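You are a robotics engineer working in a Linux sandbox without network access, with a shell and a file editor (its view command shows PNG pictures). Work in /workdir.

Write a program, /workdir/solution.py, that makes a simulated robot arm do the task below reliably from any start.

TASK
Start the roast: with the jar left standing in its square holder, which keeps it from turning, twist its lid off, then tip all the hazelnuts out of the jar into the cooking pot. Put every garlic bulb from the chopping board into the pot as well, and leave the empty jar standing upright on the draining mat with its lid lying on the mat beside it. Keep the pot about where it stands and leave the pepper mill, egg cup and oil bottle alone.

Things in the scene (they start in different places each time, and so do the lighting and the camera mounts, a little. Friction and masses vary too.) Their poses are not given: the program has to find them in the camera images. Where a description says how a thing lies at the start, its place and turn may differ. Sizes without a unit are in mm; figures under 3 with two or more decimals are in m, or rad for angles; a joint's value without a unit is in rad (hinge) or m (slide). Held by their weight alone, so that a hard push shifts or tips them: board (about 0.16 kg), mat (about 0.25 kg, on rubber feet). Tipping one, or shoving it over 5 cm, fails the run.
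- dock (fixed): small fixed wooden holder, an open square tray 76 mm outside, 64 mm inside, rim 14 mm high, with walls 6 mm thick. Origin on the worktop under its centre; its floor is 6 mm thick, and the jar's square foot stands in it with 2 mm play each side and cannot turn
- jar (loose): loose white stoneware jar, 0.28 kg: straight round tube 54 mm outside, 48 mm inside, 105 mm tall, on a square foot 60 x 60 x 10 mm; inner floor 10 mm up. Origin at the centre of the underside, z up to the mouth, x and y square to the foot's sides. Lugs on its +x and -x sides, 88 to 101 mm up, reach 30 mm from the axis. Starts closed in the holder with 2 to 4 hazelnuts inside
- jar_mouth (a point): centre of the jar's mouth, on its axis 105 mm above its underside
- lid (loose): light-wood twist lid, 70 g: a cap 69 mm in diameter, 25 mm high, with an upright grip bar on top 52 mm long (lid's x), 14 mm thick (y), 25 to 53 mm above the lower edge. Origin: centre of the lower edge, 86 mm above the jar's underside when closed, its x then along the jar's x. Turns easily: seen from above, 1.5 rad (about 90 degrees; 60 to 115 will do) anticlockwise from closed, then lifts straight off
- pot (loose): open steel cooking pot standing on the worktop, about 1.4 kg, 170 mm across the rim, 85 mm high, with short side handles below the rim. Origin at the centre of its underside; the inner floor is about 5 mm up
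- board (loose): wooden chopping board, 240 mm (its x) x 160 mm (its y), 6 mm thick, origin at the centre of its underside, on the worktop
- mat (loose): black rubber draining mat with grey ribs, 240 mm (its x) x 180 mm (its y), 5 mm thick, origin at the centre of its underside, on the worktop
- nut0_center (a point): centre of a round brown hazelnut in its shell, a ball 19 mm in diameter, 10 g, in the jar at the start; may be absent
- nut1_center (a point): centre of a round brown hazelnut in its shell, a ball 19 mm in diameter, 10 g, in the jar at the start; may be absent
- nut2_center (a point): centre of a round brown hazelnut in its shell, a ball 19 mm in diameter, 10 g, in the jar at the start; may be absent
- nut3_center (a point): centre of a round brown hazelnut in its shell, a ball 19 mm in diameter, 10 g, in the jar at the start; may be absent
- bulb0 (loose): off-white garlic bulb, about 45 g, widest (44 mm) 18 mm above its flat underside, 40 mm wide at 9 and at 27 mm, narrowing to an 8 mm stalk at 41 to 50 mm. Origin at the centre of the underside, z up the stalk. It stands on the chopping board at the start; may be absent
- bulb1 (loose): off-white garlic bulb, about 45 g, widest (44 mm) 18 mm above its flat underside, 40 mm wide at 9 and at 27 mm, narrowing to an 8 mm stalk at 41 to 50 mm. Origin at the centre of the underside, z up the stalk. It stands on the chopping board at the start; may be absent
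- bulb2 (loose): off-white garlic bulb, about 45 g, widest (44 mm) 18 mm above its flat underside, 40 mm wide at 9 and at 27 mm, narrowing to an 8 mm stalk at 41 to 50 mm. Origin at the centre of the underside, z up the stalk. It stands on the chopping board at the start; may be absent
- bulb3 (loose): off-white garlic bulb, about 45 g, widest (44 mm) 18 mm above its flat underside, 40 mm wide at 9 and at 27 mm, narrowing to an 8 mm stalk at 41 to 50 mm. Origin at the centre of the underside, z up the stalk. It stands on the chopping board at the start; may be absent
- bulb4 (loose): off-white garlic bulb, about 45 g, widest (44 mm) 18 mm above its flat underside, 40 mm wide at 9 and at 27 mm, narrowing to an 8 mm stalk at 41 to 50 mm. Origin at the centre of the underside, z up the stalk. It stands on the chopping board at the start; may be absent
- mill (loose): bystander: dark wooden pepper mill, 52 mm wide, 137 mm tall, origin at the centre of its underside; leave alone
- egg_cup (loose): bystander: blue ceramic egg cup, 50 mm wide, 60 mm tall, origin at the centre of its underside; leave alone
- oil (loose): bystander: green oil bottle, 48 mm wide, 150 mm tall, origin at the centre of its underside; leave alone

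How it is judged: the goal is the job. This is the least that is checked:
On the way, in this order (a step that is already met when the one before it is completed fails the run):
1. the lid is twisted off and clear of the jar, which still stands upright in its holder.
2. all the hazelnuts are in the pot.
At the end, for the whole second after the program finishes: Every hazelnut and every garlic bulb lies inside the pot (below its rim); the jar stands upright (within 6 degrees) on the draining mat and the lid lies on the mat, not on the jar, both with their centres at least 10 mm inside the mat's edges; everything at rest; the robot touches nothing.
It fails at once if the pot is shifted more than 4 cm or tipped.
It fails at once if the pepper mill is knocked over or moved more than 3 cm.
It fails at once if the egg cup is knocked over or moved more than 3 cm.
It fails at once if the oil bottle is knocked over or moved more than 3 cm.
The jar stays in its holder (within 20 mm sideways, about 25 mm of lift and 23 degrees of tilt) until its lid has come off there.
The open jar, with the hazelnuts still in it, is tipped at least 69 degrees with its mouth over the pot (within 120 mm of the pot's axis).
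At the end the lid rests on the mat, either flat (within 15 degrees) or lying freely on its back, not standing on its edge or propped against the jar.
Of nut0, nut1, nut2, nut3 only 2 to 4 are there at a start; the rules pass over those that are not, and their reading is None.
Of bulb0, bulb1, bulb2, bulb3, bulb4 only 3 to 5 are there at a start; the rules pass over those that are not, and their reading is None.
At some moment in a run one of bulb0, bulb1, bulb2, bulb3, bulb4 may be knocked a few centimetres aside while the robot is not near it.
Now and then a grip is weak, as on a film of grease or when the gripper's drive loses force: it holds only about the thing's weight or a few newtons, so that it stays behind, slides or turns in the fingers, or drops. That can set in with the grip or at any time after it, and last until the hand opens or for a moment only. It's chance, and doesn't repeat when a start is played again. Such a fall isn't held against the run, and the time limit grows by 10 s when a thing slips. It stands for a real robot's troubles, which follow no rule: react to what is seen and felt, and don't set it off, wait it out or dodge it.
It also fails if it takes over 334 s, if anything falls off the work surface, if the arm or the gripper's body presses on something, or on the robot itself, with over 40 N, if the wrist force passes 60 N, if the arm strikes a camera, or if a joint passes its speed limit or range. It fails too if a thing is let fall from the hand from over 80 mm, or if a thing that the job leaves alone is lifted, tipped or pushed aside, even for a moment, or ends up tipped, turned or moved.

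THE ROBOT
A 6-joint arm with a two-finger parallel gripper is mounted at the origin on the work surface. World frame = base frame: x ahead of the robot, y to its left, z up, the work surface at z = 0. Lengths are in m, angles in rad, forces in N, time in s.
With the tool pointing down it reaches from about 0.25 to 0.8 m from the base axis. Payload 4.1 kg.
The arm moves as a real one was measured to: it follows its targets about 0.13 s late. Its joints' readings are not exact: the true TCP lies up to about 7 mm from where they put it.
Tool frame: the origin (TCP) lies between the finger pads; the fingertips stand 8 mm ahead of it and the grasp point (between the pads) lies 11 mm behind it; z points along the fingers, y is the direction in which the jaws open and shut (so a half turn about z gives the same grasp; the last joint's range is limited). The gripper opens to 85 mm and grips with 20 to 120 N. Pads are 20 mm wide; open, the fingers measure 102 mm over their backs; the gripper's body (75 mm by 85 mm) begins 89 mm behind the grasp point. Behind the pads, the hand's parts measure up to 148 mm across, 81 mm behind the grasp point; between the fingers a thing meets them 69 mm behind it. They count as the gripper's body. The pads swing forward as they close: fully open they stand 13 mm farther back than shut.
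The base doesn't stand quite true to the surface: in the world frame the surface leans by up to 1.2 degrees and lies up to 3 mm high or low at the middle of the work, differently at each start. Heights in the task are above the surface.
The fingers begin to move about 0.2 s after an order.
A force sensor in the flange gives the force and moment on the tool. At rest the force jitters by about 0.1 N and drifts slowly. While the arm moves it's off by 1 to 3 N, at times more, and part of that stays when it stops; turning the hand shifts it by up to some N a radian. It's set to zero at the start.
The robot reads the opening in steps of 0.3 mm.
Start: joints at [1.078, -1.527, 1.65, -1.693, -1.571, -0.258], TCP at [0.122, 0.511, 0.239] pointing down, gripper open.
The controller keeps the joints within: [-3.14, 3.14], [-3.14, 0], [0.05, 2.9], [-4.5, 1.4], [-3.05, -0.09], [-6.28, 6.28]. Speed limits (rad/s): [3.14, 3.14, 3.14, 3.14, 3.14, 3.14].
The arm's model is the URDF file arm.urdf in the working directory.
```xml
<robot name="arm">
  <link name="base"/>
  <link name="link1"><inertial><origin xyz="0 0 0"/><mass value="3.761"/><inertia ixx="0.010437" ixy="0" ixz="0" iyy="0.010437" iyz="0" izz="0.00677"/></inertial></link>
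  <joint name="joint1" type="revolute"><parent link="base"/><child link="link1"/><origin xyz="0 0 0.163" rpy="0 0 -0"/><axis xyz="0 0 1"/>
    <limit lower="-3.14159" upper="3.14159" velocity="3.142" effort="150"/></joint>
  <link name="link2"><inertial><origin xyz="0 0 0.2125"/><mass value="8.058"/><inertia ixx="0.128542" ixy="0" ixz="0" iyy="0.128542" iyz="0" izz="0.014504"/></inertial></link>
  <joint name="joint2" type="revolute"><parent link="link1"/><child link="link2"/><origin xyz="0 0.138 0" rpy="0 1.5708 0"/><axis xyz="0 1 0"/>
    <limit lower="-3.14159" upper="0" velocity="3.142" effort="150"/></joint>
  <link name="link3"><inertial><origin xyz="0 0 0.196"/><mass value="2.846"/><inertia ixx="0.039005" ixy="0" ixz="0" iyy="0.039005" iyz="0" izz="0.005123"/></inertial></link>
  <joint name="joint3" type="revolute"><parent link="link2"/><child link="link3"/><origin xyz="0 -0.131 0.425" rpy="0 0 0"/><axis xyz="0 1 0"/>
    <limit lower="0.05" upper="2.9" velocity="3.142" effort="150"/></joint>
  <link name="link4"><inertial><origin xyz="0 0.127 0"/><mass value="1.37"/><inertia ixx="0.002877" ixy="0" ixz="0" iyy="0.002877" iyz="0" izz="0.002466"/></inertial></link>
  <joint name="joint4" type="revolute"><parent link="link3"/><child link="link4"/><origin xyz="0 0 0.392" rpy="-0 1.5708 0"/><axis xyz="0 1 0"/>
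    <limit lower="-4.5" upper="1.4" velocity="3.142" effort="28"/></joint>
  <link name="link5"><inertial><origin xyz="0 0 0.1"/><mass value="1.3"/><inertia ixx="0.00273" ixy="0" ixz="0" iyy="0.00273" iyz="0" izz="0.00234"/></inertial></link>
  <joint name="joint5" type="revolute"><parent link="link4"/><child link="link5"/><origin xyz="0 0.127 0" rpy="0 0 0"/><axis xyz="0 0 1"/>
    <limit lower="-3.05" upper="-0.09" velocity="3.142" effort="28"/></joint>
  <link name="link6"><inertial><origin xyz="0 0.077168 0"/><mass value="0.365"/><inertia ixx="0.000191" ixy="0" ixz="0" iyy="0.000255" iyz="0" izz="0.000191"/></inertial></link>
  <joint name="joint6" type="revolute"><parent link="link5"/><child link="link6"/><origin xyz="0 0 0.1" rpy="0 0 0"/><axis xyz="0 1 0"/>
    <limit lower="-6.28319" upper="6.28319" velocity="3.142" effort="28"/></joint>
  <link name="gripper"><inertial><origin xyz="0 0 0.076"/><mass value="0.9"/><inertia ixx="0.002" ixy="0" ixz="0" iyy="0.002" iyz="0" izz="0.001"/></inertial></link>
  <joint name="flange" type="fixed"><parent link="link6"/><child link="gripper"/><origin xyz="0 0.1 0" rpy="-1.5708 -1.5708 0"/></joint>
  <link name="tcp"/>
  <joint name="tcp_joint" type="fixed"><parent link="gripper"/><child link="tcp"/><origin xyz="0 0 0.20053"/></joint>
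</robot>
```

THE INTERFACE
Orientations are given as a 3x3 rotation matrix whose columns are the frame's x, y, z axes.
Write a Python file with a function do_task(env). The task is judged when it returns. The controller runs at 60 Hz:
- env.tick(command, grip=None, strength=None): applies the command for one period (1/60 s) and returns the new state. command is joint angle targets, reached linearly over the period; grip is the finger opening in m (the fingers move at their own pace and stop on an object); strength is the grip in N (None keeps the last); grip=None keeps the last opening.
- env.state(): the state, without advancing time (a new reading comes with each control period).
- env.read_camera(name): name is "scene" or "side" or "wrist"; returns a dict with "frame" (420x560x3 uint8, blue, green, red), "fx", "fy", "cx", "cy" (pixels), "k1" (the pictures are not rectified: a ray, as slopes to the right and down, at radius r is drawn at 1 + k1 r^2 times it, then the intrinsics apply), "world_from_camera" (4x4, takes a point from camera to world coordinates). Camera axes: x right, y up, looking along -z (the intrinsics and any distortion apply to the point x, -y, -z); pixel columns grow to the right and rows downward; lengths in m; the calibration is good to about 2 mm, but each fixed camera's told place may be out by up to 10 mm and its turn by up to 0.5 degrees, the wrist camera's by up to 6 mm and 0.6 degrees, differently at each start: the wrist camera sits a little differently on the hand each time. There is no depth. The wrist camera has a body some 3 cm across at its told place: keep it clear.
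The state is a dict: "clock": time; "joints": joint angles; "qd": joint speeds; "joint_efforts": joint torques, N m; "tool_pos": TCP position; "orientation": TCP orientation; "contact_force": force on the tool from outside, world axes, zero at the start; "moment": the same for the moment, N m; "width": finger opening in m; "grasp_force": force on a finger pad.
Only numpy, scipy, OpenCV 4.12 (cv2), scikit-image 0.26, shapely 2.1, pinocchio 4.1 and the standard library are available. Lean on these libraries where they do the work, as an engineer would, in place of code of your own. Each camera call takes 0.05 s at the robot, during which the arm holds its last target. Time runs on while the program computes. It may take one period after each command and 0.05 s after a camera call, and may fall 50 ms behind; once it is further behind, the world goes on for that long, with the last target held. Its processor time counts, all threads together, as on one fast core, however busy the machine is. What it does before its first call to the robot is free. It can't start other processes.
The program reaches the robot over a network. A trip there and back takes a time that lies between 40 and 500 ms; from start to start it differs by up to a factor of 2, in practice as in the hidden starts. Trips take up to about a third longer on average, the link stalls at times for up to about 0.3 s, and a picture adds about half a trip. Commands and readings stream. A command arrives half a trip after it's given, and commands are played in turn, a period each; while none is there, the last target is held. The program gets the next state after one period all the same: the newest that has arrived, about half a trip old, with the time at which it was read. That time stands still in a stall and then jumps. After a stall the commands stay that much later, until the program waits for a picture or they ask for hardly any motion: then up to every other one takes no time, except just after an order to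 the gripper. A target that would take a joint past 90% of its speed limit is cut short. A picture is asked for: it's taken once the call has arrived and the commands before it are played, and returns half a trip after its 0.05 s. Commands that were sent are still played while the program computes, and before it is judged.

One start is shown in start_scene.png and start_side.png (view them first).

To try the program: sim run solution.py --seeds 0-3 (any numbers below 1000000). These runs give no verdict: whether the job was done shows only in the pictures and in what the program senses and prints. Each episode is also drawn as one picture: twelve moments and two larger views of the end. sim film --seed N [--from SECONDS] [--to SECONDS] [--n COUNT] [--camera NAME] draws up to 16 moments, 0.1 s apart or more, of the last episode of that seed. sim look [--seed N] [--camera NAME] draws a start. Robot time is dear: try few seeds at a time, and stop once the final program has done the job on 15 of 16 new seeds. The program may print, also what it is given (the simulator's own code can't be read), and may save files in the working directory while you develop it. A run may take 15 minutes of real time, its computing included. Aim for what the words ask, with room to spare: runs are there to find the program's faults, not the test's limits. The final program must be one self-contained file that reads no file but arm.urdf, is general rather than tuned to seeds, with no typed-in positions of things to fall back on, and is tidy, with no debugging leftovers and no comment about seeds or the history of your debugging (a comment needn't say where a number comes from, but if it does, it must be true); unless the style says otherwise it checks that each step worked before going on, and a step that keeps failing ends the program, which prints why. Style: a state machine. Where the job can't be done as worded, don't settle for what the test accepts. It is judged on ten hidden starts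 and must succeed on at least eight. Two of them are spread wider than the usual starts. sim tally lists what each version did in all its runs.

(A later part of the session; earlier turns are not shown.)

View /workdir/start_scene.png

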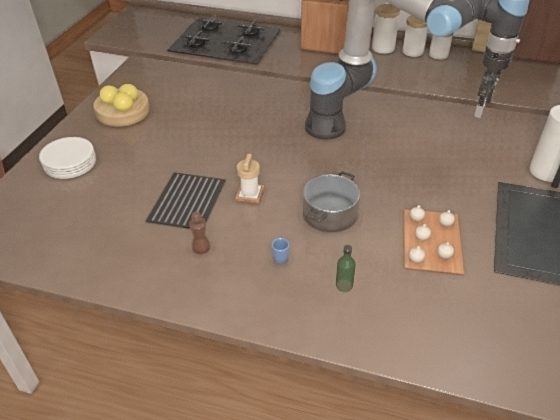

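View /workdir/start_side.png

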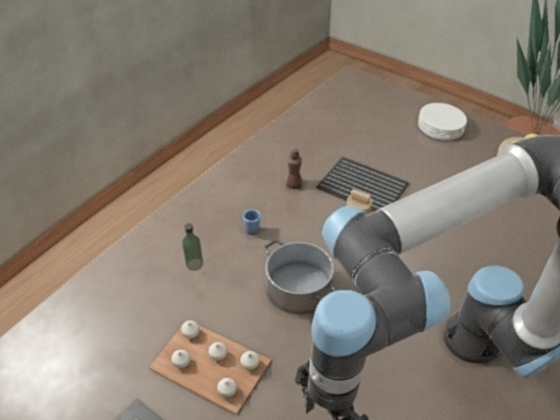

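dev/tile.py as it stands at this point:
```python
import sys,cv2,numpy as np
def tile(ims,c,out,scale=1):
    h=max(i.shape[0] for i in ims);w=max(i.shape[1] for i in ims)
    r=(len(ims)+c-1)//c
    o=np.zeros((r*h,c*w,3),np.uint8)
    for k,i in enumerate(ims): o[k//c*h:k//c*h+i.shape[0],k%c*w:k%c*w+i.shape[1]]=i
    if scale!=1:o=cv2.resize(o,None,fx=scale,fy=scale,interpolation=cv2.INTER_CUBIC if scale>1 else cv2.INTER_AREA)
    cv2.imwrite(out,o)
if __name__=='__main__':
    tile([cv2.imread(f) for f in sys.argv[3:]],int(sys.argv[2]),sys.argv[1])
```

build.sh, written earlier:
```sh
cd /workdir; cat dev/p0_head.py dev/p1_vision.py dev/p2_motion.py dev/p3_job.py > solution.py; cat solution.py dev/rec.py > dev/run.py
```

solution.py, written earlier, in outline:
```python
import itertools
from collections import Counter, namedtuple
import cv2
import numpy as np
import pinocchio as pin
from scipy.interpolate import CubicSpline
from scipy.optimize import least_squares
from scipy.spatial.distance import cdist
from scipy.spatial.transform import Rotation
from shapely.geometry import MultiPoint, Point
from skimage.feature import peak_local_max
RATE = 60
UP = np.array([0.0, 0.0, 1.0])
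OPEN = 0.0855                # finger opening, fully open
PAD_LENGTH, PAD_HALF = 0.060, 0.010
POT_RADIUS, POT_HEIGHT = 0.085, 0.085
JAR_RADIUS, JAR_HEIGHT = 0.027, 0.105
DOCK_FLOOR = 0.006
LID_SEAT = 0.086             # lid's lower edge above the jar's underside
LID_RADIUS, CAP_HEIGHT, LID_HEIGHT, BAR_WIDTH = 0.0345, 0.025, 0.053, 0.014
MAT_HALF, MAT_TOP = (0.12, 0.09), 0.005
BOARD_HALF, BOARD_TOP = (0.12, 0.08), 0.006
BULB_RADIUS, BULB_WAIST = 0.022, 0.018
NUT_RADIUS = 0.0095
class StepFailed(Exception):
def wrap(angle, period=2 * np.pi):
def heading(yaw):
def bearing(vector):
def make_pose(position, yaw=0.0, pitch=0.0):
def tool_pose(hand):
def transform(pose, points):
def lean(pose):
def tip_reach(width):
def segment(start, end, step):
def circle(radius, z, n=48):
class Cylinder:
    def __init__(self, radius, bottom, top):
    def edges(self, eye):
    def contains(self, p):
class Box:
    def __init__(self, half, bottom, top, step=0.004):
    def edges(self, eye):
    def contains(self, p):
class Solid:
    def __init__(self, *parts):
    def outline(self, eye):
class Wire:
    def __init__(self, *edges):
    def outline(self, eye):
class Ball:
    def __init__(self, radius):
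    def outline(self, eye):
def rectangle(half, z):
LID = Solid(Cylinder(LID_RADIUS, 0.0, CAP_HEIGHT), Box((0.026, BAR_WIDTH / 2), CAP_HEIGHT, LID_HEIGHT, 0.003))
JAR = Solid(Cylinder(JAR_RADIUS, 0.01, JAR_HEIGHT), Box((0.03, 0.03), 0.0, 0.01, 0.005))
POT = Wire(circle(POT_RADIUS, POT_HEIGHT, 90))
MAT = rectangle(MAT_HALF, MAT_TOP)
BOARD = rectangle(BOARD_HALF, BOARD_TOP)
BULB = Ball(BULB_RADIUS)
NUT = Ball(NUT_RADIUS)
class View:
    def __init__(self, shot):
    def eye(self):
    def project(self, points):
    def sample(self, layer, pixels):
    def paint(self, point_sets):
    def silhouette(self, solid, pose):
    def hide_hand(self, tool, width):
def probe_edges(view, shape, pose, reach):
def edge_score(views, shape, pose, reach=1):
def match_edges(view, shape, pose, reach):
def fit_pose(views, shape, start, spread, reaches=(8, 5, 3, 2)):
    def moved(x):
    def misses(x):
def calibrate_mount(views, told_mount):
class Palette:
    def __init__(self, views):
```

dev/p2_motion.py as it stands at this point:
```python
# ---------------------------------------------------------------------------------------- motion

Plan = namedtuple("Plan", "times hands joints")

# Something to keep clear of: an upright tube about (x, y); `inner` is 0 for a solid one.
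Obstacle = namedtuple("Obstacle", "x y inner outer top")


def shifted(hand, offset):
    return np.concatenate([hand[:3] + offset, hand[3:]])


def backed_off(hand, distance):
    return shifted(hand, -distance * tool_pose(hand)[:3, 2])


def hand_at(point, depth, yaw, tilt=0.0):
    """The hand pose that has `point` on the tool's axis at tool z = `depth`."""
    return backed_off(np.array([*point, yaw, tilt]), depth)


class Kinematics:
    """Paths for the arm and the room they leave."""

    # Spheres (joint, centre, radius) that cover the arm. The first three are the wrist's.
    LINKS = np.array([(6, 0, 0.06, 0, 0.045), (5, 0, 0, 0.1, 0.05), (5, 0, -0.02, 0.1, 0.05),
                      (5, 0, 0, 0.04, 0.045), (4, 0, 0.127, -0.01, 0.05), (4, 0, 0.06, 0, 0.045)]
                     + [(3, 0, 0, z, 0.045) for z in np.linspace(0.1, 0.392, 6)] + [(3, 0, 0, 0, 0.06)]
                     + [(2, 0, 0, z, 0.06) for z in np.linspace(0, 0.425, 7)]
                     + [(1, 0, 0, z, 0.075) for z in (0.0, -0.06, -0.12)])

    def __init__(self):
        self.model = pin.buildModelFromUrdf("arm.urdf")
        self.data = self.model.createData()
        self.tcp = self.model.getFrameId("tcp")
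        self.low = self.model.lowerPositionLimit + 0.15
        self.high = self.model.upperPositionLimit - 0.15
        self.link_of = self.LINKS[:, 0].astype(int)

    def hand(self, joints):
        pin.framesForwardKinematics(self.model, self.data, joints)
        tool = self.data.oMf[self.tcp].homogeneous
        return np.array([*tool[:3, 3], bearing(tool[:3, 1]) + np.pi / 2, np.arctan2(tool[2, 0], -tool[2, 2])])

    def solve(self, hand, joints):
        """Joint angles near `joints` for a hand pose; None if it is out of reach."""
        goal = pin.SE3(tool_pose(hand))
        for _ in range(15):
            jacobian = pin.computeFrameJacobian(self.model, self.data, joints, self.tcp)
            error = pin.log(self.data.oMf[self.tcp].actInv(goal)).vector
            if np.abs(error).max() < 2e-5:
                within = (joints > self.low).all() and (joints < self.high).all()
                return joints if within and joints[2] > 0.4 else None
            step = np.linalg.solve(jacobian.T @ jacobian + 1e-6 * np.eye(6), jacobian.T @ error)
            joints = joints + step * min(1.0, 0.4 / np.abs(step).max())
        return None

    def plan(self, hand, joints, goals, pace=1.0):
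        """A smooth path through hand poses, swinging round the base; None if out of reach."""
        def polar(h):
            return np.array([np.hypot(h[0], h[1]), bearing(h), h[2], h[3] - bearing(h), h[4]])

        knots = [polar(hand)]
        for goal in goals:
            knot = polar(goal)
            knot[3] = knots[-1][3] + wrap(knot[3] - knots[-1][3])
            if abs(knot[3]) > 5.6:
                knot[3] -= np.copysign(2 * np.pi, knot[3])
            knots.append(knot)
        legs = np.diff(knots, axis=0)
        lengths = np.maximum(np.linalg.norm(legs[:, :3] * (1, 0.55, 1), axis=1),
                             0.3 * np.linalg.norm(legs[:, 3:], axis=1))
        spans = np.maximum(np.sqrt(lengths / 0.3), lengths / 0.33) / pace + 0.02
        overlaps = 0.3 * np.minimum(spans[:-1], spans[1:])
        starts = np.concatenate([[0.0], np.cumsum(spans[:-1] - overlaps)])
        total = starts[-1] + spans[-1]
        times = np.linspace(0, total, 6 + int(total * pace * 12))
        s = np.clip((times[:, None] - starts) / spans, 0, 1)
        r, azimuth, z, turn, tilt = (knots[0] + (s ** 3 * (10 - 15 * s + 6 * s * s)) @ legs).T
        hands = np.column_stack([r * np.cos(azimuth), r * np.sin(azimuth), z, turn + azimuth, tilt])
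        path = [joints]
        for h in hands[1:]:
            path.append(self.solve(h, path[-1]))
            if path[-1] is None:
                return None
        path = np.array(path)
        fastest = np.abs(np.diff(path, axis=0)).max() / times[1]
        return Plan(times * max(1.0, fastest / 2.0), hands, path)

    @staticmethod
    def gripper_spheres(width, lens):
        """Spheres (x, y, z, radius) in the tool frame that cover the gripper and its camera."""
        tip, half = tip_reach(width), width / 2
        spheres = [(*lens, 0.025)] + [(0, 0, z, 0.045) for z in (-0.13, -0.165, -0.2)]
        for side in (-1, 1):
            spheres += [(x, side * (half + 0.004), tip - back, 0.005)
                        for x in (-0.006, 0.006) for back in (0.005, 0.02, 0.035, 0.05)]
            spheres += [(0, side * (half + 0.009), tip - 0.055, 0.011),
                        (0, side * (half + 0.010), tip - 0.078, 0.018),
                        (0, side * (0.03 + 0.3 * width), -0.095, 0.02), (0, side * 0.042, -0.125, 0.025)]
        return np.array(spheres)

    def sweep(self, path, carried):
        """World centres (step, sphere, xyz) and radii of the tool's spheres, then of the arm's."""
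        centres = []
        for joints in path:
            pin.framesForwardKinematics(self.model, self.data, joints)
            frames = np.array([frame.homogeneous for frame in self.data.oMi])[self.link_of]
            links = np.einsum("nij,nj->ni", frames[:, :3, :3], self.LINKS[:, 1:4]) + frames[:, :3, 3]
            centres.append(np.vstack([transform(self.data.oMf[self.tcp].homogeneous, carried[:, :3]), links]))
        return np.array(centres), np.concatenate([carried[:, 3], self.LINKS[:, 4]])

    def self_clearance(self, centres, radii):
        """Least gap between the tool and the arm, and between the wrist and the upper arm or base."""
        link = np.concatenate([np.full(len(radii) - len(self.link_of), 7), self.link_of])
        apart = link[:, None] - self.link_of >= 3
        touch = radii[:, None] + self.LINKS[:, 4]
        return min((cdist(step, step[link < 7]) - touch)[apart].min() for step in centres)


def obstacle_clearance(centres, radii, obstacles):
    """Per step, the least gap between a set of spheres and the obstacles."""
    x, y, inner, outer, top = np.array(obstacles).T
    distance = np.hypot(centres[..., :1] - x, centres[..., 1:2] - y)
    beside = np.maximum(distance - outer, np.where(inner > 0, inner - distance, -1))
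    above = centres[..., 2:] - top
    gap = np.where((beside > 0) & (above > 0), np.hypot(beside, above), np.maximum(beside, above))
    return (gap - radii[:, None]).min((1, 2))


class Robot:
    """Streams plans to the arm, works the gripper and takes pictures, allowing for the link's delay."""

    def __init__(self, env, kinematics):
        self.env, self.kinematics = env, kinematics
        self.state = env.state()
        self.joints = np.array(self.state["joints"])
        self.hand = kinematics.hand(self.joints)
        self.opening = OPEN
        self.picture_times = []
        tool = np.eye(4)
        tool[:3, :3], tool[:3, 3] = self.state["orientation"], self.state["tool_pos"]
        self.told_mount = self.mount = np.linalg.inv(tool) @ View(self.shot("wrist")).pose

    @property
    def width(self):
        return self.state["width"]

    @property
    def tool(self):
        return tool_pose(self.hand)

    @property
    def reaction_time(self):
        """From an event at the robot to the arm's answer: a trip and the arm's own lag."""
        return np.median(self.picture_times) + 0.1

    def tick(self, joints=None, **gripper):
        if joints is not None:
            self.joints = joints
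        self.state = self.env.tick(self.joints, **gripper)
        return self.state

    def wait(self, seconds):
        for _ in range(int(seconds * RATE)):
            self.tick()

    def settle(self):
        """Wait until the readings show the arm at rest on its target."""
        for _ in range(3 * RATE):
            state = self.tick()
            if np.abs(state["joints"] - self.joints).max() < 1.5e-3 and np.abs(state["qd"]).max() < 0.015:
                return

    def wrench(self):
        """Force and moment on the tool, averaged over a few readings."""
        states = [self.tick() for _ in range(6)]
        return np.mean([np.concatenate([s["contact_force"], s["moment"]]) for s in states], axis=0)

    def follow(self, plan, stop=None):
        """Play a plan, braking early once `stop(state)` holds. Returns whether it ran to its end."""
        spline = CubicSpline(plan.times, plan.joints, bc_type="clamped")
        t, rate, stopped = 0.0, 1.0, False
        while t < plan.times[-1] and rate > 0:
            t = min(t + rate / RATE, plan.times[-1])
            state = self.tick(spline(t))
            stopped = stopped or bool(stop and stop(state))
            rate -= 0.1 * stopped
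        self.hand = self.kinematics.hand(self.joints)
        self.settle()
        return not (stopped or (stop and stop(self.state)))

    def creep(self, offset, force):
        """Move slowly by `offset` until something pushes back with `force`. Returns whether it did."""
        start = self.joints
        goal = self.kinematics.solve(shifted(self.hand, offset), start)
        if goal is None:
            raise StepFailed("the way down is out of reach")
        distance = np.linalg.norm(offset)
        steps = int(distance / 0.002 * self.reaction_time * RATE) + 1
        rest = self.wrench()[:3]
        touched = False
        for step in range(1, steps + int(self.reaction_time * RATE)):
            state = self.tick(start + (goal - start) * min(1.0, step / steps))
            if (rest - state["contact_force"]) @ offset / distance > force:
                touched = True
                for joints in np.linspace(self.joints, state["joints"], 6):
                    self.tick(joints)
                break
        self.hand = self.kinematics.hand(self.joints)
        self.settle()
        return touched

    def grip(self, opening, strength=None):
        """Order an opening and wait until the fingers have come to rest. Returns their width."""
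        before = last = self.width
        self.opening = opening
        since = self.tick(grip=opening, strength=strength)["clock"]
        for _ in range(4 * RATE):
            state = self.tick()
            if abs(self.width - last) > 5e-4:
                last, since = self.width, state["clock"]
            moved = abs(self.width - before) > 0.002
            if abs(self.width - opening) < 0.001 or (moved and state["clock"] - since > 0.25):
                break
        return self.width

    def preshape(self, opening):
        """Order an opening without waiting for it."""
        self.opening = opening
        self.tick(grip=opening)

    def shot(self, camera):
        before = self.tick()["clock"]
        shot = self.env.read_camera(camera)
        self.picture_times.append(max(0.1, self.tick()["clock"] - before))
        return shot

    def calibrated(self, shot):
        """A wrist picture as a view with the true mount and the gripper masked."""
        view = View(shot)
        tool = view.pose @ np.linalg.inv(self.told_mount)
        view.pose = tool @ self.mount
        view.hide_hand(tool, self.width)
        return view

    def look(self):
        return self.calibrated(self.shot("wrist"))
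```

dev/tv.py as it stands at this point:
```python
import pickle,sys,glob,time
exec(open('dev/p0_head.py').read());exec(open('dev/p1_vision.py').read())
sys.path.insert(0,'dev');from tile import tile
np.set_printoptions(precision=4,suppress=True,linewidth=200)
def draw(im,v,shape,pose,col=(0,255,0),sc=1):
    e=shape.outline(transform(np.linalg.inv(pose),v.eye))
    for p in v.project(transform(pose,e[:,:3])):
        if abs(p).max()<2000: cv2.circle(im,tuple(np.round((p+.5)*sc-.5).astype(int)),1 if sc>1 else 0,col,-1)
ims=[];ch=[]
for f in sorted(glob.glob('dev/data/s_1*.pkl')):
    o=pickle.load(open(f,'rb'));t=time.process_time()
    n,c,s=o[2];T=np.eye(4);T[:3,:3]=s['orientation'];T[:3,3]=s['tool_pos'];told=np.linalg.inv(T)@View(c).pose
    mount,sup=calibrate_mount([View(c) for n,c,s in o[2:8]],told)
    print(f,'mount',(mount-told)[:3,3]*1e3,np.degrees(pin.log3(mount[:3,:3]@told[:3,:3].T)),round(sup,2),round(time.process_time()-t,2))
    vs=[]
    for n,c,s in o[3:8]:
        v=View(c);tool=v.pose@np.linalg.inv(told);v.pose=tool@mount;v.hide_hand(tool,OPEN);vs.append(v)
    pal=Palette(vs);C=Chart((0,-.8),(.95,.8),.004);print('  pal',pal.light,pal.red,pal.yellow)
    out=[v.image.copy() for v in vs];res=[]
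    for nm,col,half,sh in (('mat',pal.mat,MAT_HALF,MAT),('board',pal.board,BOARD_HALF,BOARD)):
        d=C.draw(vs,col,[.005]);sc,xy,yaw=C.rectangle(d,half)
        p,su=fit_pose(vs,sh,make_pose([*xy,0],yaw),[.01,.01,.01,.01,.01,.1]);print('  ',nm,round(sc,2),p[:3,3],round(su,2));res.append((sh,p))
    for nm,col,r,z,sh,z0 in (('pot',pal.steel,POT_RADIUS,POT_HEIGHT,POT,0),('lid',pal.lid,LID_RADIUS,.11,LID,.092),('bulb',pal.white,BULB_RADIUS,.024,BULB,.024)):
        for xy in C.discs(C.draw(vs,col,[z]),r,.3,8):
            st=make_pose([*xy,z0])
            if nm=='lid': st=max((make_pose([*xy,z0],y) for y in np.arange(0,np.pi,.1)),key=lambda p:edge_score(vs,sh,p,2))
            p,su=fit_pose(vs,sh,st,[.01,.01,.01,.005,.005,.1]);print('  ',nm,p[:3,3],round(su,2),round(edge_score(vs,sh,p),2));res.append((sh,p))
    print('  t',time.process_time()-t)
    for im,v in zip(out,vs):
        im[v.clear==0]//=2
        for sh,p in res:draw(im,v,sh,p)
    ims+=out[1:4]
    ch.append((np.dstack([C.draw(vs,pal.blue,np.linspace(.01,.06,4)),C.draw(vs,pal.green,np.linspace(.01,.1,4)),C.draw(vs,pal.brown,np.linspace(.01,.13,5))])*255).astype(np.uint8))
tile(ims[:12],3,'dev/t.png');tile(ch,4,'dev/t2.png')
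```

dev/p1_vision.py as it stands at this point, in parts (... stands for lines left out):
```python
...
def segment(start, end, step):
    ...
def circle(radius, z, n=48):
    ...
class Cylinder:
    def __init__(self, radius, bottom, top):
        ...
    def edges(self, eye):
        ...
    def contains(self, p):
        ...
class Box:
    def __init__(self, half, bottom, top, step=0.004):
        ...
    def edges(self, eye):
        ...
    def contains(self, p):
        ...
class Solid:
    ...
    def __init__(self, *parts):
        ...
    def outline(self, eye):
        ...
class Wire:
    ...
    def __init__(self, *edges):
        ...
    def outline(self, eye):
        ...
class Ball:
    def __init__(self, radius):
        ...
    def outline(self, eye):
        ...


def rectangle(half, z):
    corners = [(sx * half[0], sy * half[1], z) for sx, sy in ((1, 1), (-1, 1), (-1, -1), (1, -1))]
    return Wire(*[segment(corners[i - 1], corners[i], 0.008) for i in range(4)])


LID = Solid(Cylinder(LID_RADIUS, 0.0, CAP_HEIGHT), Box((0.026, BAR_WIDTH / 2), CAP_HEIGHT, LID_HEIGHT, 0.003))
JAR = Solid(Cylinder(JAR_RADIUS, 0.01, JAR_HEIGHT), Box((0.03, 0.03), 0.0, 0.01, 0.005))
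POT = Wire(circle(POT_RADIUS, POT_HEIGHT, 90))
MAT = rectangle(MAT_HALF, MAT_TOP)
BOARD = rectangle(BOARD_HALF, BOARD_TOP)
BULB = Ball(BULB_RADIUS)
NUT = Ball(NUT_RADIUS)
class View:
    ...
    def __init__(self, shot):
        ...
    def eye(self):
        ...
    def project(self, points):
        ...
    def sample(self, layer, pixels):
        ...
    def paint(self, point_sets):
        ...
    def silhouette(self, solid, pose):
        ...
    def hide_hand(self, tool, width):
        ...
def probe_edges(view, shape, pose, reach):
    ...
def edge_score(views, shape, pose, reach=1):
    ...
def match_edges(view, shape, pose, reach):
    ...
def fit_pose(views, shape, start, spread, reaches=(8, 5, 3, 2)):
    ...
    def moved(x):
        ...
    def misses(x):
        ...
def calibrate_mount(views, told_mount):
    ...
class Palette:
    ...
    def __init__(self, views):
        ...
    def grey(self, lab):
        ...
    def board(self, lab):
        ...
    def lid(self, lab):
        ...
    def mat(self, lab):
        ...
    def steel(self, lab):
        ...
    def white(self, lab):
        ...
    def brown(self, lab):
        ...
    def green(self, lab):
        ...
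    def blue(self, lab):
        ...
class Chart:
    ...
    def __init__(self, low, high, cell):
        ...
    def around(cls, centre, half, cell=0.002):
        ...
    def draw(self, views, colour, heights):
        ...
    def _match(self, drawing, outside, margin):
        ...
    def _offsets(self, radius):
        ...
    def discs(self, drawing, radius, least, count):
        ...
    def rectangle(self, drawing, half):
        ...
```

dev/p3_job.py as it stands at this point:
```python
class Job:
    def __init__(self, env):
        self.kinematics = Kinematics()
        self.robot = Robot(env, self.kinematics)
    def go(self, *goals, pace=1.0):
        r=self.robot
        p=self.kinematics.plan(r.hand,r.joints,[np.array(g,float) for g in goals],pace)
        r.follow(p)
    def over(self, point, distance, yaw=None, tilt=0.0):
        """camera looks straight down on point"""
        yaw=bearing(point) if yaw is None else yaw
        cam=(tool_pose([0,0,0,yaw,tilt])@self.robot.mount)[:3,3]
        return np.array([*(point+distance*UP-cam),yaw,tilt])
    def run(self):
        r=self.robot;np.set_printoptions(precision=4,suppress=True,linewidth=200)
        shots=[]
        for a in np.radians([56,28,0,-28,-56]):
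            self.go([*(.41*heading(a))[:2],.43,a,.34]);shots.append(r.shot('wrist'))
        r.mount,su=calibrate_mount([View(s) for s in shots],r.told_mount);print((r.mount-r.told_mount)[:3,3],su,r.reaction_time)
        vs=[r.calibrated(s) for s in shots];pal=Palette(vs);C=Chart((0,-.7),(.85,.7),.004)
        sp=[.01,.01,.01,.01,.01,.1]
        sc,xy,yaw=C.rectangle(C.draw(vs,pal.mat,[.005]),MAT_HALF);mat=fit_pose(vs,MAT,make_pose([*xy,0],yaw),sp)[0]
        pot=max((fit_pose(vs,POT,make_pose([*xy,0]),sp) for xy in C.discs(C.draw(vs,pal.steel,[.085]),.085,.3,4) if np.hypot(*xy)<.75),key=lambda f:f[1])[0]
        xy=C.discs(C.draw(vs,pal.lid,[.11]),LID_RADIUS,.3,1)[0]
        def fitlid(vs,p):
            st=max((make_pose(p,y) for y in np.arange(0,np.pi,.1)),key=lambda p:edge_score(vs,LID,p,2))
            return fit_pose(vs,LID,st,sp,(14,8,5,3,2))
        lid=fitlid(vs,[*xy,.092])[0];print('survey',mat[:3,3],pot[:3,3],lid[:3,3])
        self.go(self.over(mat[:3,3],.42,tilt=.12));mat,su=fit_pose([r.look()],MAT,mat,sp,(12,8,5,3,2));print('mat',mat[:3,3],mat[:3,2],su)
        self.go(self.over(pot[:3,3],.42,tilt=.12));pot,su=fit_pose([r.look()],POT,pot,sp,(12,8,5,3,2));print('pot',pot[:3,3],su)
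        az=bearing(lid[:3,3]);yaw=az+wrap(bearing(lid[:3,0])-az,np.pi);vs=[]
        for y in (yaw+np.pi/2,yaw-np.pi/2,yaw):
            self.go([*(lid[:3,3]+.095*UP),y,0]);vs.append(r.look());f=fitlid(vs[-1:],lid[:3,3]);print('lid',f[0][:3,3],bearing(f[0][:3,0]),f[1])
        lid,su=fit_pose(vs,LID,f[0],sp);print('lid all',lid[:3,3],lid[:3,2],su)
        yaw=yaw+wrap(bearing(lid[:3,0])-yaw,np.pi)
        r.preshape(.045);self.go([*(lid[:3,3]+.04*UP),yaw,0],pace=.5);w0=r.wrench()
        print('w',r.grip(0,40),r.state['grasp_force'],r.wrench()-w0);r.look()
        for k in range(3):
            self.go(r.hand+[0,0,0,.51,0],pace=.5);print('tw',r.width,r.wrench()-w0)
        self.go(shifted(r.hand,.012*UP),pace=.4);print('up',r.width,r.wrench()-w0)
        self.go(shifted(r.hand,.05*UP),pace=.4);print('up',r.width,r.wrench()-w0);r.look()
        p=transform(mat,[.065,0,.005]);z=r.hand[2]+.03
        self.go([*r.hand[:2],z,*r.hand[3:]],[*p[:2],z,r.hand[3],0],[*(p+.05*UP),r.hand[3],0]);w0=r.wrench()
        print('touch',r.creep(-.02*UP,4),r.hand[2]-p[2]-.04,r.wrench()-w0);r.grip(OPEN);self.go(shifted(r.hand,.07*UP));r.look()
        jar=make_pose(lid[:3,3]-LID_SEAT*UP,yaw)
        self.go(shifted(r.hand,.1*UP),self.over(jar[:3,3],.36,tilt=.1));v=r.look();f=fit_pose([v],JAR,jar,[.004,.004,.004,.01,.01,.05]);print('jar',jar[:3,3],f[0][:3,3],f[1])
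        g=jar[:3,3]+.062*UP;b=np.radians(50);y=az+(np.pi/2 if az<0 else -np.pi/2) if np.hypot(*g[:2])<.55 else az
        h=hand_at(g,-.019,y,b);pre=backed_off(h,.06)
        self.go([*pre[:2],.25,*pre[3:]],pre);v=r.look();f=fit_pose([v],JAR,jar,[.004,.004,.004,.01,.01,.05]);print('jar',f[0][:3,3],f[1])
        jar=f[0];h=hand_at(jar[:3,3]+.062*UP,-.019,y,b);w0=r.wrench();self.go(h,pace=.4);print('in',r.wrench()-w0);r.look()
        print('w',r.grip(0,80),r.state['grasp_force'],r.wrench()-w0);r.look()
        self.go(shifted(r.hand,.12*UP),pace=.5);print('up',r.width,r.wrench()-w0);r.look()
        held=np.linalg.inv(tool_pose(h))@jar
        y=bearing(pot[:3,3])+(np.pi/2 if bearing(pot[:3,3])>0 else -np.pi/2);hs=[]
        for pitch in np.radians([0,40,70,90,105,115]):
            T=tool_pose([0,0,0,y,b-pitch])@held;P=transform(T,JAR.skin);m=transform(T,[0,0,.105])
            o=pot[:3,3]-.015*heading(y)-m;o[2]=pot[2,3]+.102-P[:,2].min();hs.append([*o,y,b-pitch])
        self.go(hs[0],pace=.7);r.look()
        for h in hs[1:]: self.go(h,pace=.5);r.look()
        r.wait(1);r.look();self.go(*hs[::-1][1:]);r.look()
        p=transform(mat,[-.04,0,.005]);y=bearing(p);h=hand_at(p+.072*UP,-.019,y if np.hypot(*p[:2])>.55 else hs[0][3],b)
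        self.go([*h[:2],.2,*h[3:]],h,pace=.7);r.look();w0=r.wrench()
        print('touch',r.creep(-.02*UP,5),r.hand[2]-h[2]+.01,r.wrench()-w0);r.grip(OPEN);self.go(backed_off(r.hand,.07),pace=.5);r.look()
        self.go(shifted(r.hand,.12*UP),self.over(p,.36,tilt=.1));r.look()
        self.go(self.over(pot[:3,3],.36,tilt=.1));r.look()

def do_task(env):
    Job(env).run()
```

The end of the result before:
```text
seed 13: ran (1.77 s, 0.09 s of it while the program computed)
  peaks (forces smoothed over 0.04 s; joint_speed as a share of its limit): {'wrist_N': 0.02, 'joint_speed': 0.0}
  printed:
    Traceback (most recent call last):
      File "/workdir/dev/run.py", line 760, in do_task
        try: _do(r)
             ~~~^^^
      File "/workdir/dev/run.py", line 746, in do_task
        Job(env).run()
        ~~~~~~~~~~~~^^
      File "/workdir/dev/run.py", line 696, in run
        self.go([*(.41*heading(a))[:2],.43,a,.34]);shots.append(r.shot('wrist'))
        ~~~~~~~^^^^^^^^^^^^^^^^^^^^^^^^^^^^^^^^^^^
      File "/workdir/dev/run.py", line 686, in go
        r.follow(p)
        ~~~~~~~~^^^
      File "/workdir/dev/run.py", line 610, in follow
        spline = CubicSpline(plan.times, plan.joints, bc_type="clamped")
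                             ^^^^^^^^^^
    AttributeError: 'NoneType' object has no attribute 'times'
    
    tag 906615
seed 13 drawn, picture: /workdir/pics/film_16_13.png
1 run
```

```bash
cd /workdir; rm dev/data/r_*; python - <<'E'
s=open('dev/p2_motion.py').read()
s=s.replace("""            jacobian = pin.computeFrameJacobian(self.model, self.data, joints, self.tcp)
            error =""","""            pin.framesForwardKinematics(self.model, self.data, joints)
            error =""").replace("            step = np.linalg.solve(","            jacobian = pin.computeFrameJacobian(self.model, self.data, joints, self.tcp)\n            step = np.linalg.solve(")
open('dev/p2_motion.py','w').write(s)
E
sh dev/build.sh; python -c "
from solution import *
import time
k=Kinematics();q=np.array([1.078, -1.527, 1.65, -1.693, -1.571, -0.258]);h=k.hand(q);print(h)
t=time.time();p=k.plan(h,q,[np.array([.4,0,.43,0,.34])]);print(p.times[-1],p.joints[-1],time.time()-t)
c,r=k.sweep(p.joints,k.gripper_spheres(OPEN,(.07,-.013,-.18)));print(k.self_clearance(c,r),time.time()-t)" && sim run dev/run.py --seeds 13
```

```text
[ 1.22048120e-01  5.10396381e-01  2.38886188e-01  1.33600375e+00
 -8.29040019e-04]
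2.351741688366218 [-0.46340858 -2.04162434  1.67258746 -1.50822615 -1.42116668 -0.44025451] 0.003353595733642578
0.054017720453908735 0.006120920181274414
seed 13: stopped at 43.52 s: the force at the wrist passed 60 N (43.52 s, 0.74 s of it while the program computed)
  peaks (forces smoothed over 0.04 s; joint_speed as a share of its limit): {'wrist_N': 65.3, 'joint_speed': 0.63}
  printed:
    [-0.001  -0.0011  0.004 ] 0.8671875 0.4332999999999997
    survey [ 0.3872  0.2413 -0.0015] [ 0.467  -0.1222 -0.0067] [ 0.5826 -0.4301  0.0883]
    mat [0.3853 0.2398 0.0066] [ 0.0005 -0.0129  0.9999] 0.97
    pot [ 0.4645 -0.1187  0.0021] 1.0
    lid [ 0.5734 -0.4254  0.0924] 0.2725888593150759 0.4166666666666667
    lid [ 0.577  -0.4336  0.1069] 2.8254604179093774 0.391025641025641
    lid [ 0.5845 -0.4307  0.1118] 2.879893964681267 0.3333333333333333
    lid all [ 0.5819 -0.4297  0.1114] [0.1665 0.0483 0.9849] 0.2340909090909091
    w 0.009905 41.48853741426137 [ 0.3722 -0.4033  2.3164  0.0318 -0.0807  0.017 ]
    tw 0.009905 [-1.0124  0.6234  2.3002  0.3693 -0.024   0.0144]
    tw 0.009905 [-3.9823  4.0612 10.6924  1.854   0.616  -0.0497]
    tw 0.009905 [-6.5513  5.3602 16.6572  2.5511  1.161  -0.0861]
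    up 0.009905 [-3.5746 -1.6293 -2.4121  0.2617  0.1249  0.1398]
    up 0.009905 [-3.2298 -1.8599 -2.2131  0.0199 -0.0343  0.137 ]
    tag 906615
seed 13 drawn, picture: /workdir/pics/film_17_13.png
1 run
```

```bash
cd /workdir; cat > dev/lib.py <<'E'
import pickle,sys,glob,time
sys.path.insert(0,'.');sys.path.insert(0,'dev')
from solution import *
from tile import tile
np.set_printoptions(precision=4,suppress=True,linewidth=200)
def draw(im,v,shape,pose,col=(0,255,0),sc=1):
    e=shape.outline(transform(np.linalg.inv(pose),v.eye))
    for p in v.project(transform(pose,e[:,:3])):
        if abs(p).max()<2000: cv2.circle(im,tuple(np.round((p+.5)*sc-.5).astype(int)),1,col,-1)
def load(tag):
    o,log=pickle.load(open(f'dev/data/r_{tag}.pkl','rb'))
    n,c,s=o[0];T=np.eye(4);T[:3,:3]=s['orientation'];T[:3,3]=s['tool_pos'];told=np.linalg.inv(T)@View(c).pose
    w=[c for n,c,s in o if n=='wrist']
    mount,sup=calibrate_mount([View(c) for c in w[1:6]],told);vs=[]
    for n,c,s in o:
        v=View(c);v.t=s['clock'];v.name=n
        if n=='wrist':
            v.tool=v.pose@np.linalg.inv(told);v.pose=v.tool@mount;v.hide_hand(v.tool,s['width'])
        vs.append(v)
    return vs,log
def sheet(vs,c=4,sc=.8,out='dev/t.png',ims=None):
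    ims=ims or [v.image.copy() for v in vs]
    for i,v in zip(ims,vs): cv2.putText(i,'%.1f'%v.t,(5,20),0,.7,(0,255,255),2)
    tile(ims,c,out,sc)
if __name__=='__main__':
    vs,log=load(sys.argv[1]);a,b=map(float,sys.argv[2:4]);print([(i,round(v.t,1)) for i,v in enumerate(vs) if a<=v.t<=b]);sheet([v for v in vs if a<=v.t<=b])
E
python dev/lib.py 906615 8 100
```

View /workdir/dev/t.png

```text
[(5, 9.0), (6, 12.9), (7, 15.1), (8, 17.6), (9, 21.3), (10, 26.6), (11, 29.3), (12, 40.4)]
```

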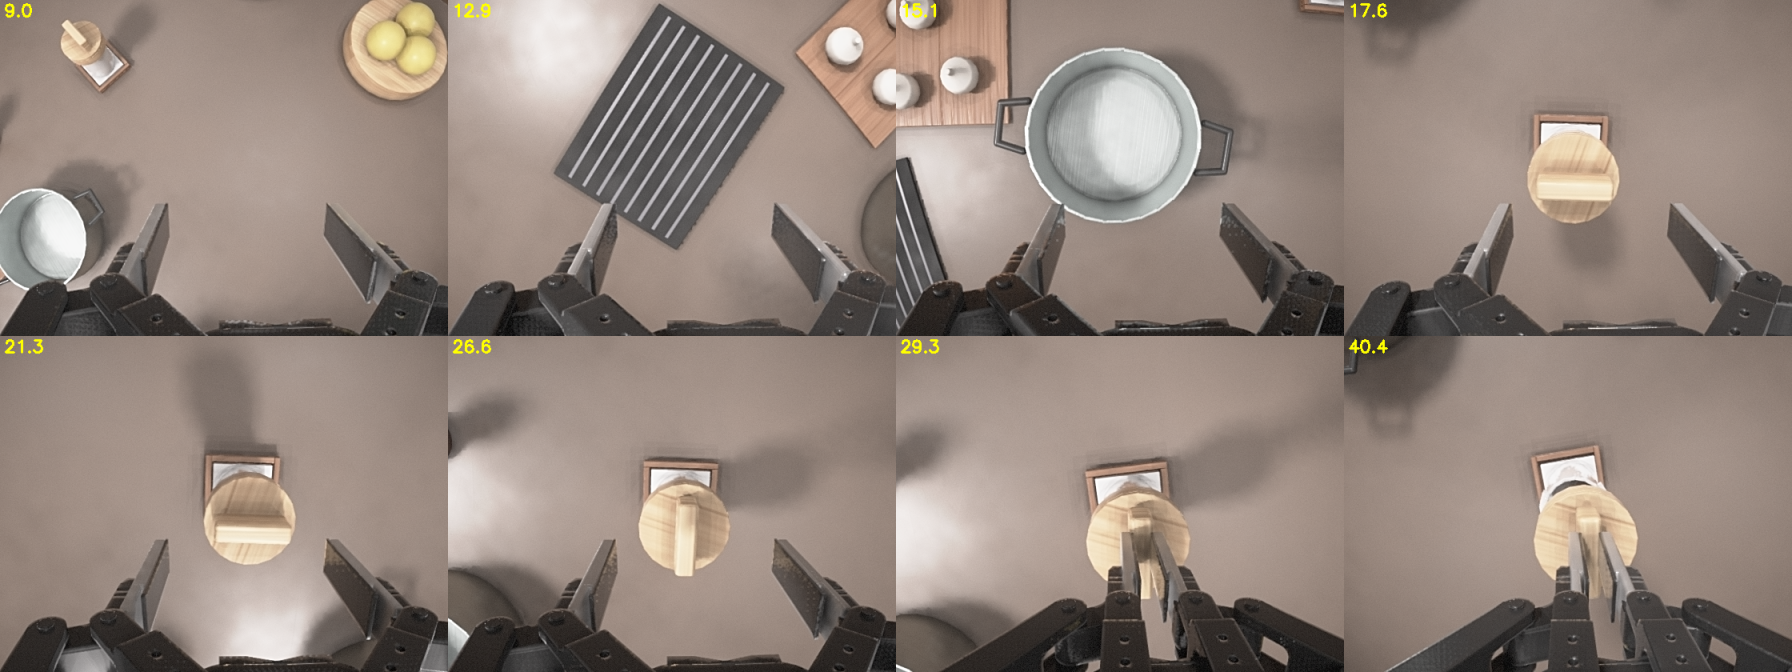

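```bash
cd /workdir; cat > dev/v.py <<'E'
from lib import *
vs,log=load('906615');pal=Palette(vs[1:6])
print(log[-40::3,[0,3,6,10]])
CAP=Solid(LID.parts[0]);ims=[]
sp=[.005,.005,.008,.005,.005,.1]
for v in ([vs[8]],[vs[9]],[vs[10]],vs[8:11]):
    C=Chart.around(np.array([.58,-.43]),.08);xy=C.discs(C.draw(v,pal.lid,[.11]),LID_RADIUS,.3,1)[0]
    p,su=fit_pose(v,CAP,make_pose([*xy,.092]),sp);print(xy,p[:3,3],su)
    sc=[edge_score(v,LID,make_pose(p[:3,3],y),2) for y in np.arange(0,np.pi,.08)];y=np.argmax(sc)*.08;print(np.round(sc,2))
    p,su=fit_pose(v,LID,make_pose(p[:3,3],y),sp,(4,3,2));print('   ',p[:3,3],bearing(p[:3,0]),p[:2,2],su)
    im=cv2.resize(v[0].image,None,fx=4,fy=4,interpolation=cv2.INTER_CUBIC);draw(im,v[0],LID,p,(255,0,0),4);ims.append(im[500:1300,850:1550])
tile(ims,2,'dev/t.png')
E
python dev/v.py
```

View /workdir/dev/t.png

```text
[[42.7667  0.2434 -0.0634  0.0099]
 [42.8167  0.2424  1.7046  0.0099]
 [42.8667  0.2395  1.4426  0.0099]
 [42.9167  0.2338  1.5674  0.0099]
 [42.95    0.2279  2.6635  0.0099]
 [43.0167  0.2114  2.4672  0.0099]
 [43.0667  0.1953  1.7135  0.0099]
 [43.1167  0.1766  2.7095  0.0099]
 [43.15    0.1634 -0.4726  0.0099]
 [43.2167  0.1363 -0.1397  0.0099]
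 [43.2667  0.1171 -0.5731  0.0099]
 [43.3167  0.0999 -1.5144  0.0099]
 [43.3667  0.0858 -2.472   0.0099]
 [43.4083  0.0768 -1.9256  0.0099]]
[ 0.576 -0.428] [ 0.5753 -0.4274  0.0911] 0.9014084507042254
[0.63 0.62 0.61 0.59 0.57 0.56 0.56 0.55 0.55 0.54 0.53 0.52 0.5  0.49 0.48 0.45 0.44 0.44 0.5  0.51 0.49 0.48 0.47 0.48 0.49 0.49 0.5  0.52 0.53 0.55 0.57 0.58 0.59 0.6  0.62 0.64 0.66 0.67 0.65
 0.64]
    [ 0.5751 -0.4277  0.0876] 2.9185564332396523 [-0.001  -0.0103] 0.6428571428571429
[ 0.576 -0.424] [ 0.5756 -0.4257  0.0891] 0.974025974025974
[0.65 0.65 0.64 0.65 0.64 0.62 0.6  0.58 0.57 0.56 0.55 0.53 0.51 0.49 0.49 0.48 0.47 0.46 0.46 0.48 0.51 0.54 0.51 0.51 0.5  0.52 0.53 0.56 0.56 0.58 0.59 0.6  0.61 0.61 0.64 0.67 0.69 0.7  0.67
 0.65]
    [ 0.5755 -0.4254  0.0885] 2.905621369531961 [ 0.0126 -0.0068] 0.6858974358974359
[ 0.574 -0.426] [ 0.5746 -0.426   0.0891] 0.8961038961038961
[0.61 0.56 0.57 0.56 0.54 0.53 0.52 0.5  0.5  0.5  0.49 0.49 0.49 0.48 0.47 0.47 0.5  0.49 0.49 0.49 0.5  0.51 0.52 0.51 0.5  0.51 0.51 0.52 0.54 0.55 0.55 0.56 0.56 0.57 0.6  0.65 0.71 0.69 0.65
 0.62]
    [ 0.5745 -0.4264  0.0886] 2.92782676514481 [0.002  0.0154] 0.793939393939394
[ 0.576 -0.426] [ 0.5754 -0.4265  0.0914] 0.8820960698689956
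[0.63 0.61 0.6  0.6  0.58 0.57 0.56 0.54 0.54 0.54 0.52 0.52 0.5  0.49 0.49 0.47 0.47 0.47 0.49 0.5  0.5  0.51 0.5  0.5  0.5  0.51 0.52 0.53 0.54 0.56 0.57 0.58 0.59 0.59 0.62 0.65 0.68 0.68 0.66
 0.64]
    [ 0.5751 -0.4264  0.0905] 2.8749858852130794 [0.0209 0.0109] 0.5870020964360587
```

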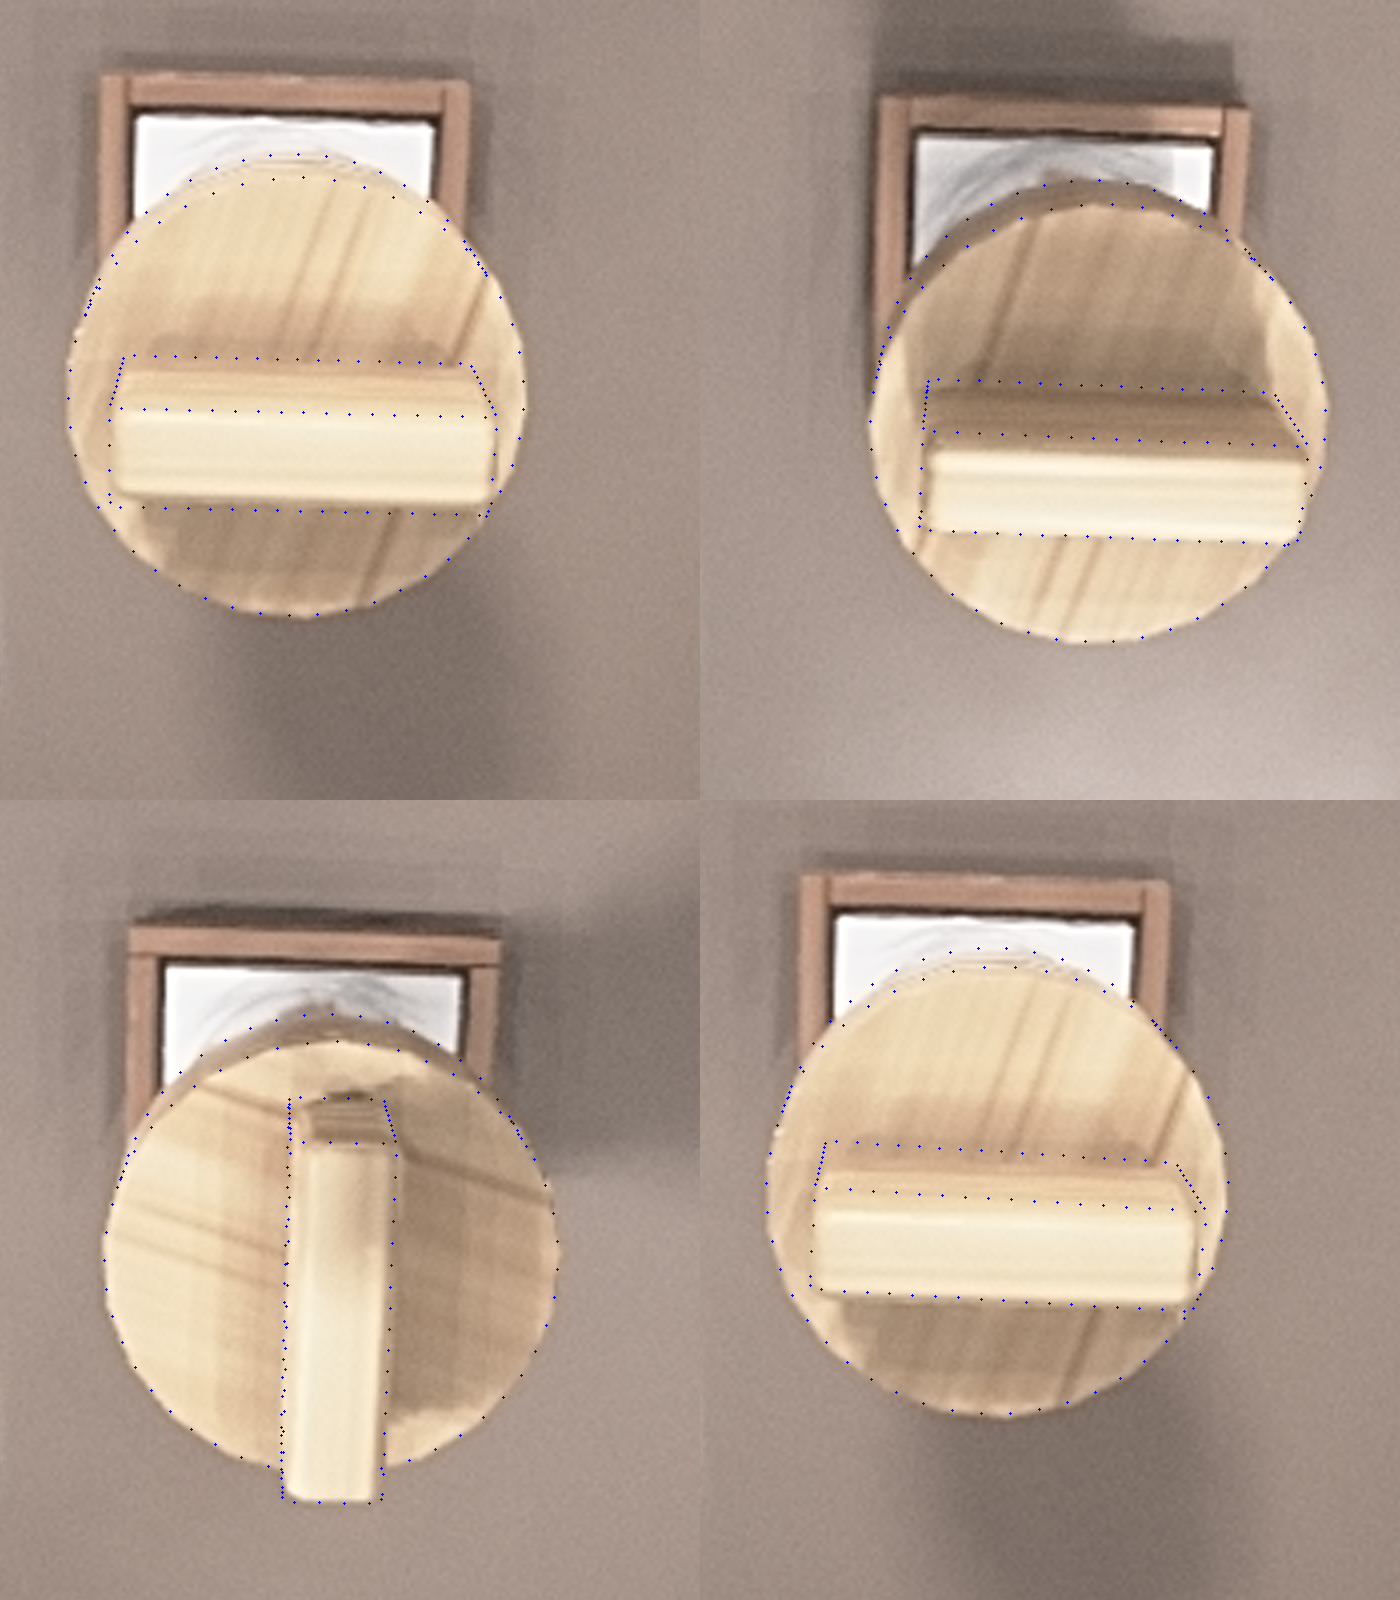

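```bash
cd /workdir; python - <<'E'
s=open('dev/p1_vision.py').read()
s=s.replace("LID = Solid(Cylinder(LID_RADIUS, 0.0, CAP_HEIGHT), Box((0.026, BAR_WIDTH / 2), CAP_HEIGHT, LID_HEIGHT, 0.003))",
"""CAP = Solid(Cylinder(LID_RADIUS, 0.0, CAP_HEIGHT))
LID = Solid(*CAP.parts, Box((0.0255, 0.0062), CAP_HEIGHT, LID_HEIGHT, 0.003))     # less the bar's rounding
LID_ON_DOCK = Solid(*LID.parts, Box((0.038, 0.038), -LID_SEAT - DOCK_FLOOR, -LID_SEAT + 0.008))""")
open('dev/p1_vision.py','w').write(s)
s=open('dev/p3_job.py').read()
a=s.index("            st=max((make_pose(p,y)");b=s.index("        lid=fitlid")
s=s[:a]+'''            xy=Chart.around(np.array(p),.08);xy=xy.discs(xy.draw(vs,pal.lid,[p[2]+.02]),LID_RADIUS,.3,1)[0]
            c,su=fit_pose(vs,CAP,make_pose([*xy,p[2]]),[.005,.005,.008,.005,.005,.1])
            return max((make_pose(c[:3,3],y) for y in np.arange(0,np.pi,.04)),key=lambda p:edge_score(vs,LID_ON_DOCK,p,2)),su
'''+s[b:]
s=s.replace("lid,su=fit_pose(vs,LID,f[0],sp);print('lid all',lid[:3,3],lid[:3,2],su)","lid,su=fitlid(vs,f[0][:3,3]);print('lid all',lid[:3,3],lid[:3,2],su)")
s=s.replace("for y in (yaw+np.pi/2,yaw-np.pi/2,yaw):","for y in (yaw+np.pi/2,yaw):")
open('dev/p3_job.py','w').write(s)
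E
sh dev/build.sh; sim run dev/run.py --seeds 13
```

```text
seed 13: ran (86.45 s, 1.34 s of it while the program computed)
  peaks (forces smoothed over 0.04 s; joint_speed as a share of its limit): {'wrist_N': 20.27, 'joint_speed': 0.63}
  printed:
    [-0.001  -0.0011  0.004 ] 0.865625 0.4375499999999998
    survey [ 0.3874  0.2414 -0.0017] [ 0.4676 -0.1203 -0.0053] [ 0.5822 -0.4298  0.0892]
    mat [0.3853 0.2398 0.0067] [ 0.0005 -0.0121  0.9999] 0.97
    pot [ 0.4645 -0.1183  0.002 ] 1.0
    lid [ 0.5753 -0.4273  0.0912] 2.92 0.8873239436619719
    lid [ 0.5746 -0.4261  0.0889] 2.92 0.8701298701298701
    lid all [ 0.5752 -0.427   0.0906] [0. 0. 1.] 0.8410596026490066
    w 0.011603 42.53170430660248 [-0.0207  0.2129  1.42   -0.0458  0.0134 -0.012 ]
    tw 0.011603 [-0.8476  0.0389  1.8805  0.0781 -0.0524  0.0413]
    tw 0.011603 [-1.8258  0.0046  2.1777  0.1112 -0.0716  0.0687]
    tw 0.011603 [-1.9414 -2.3182  1.9331  0.1601 -0.0589  0.1197]
    up 0.011603 [-2.8829 -2.1429 -1.5612 -0.0032 -0.0243  0.1154]
    up 0.011603 [-2.8588 -2.6634 -1.9681 -0.002  -0.023   0.1269]
    touch True -0.003080202724905577 [-6.2855 -4.9984 15.9499 -1.096   1.9223  0.047 ]
    jar [ 0.5752 -0.427   0.0046] [ 0.5761 -0.4268  0.006 ] 0.6111111111111112
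    jar [ 0.5757 -0.4275  0.0056] 0.8529411764705882
    in [-1.4792 -0.7589  0.3187 -0.013   0.0314  0.0304]
    w 0.050091 84.9002770984589 [-0.612  -0.6432  3.8786 -0.3526 -0.713   0.0294]
    up 0.050091 [-0.9727 -0.0668 -3.8444  0.3133  0.4336  0.0078]
    touch True -0.0019308033802822814 [-3.8916 -2.1226 17.6085 -3.7786  1.7145 -0.6032]
    tag 906615
seed 13 drawn, picture: /workdir/pics/film_18_13.png
1 run
```

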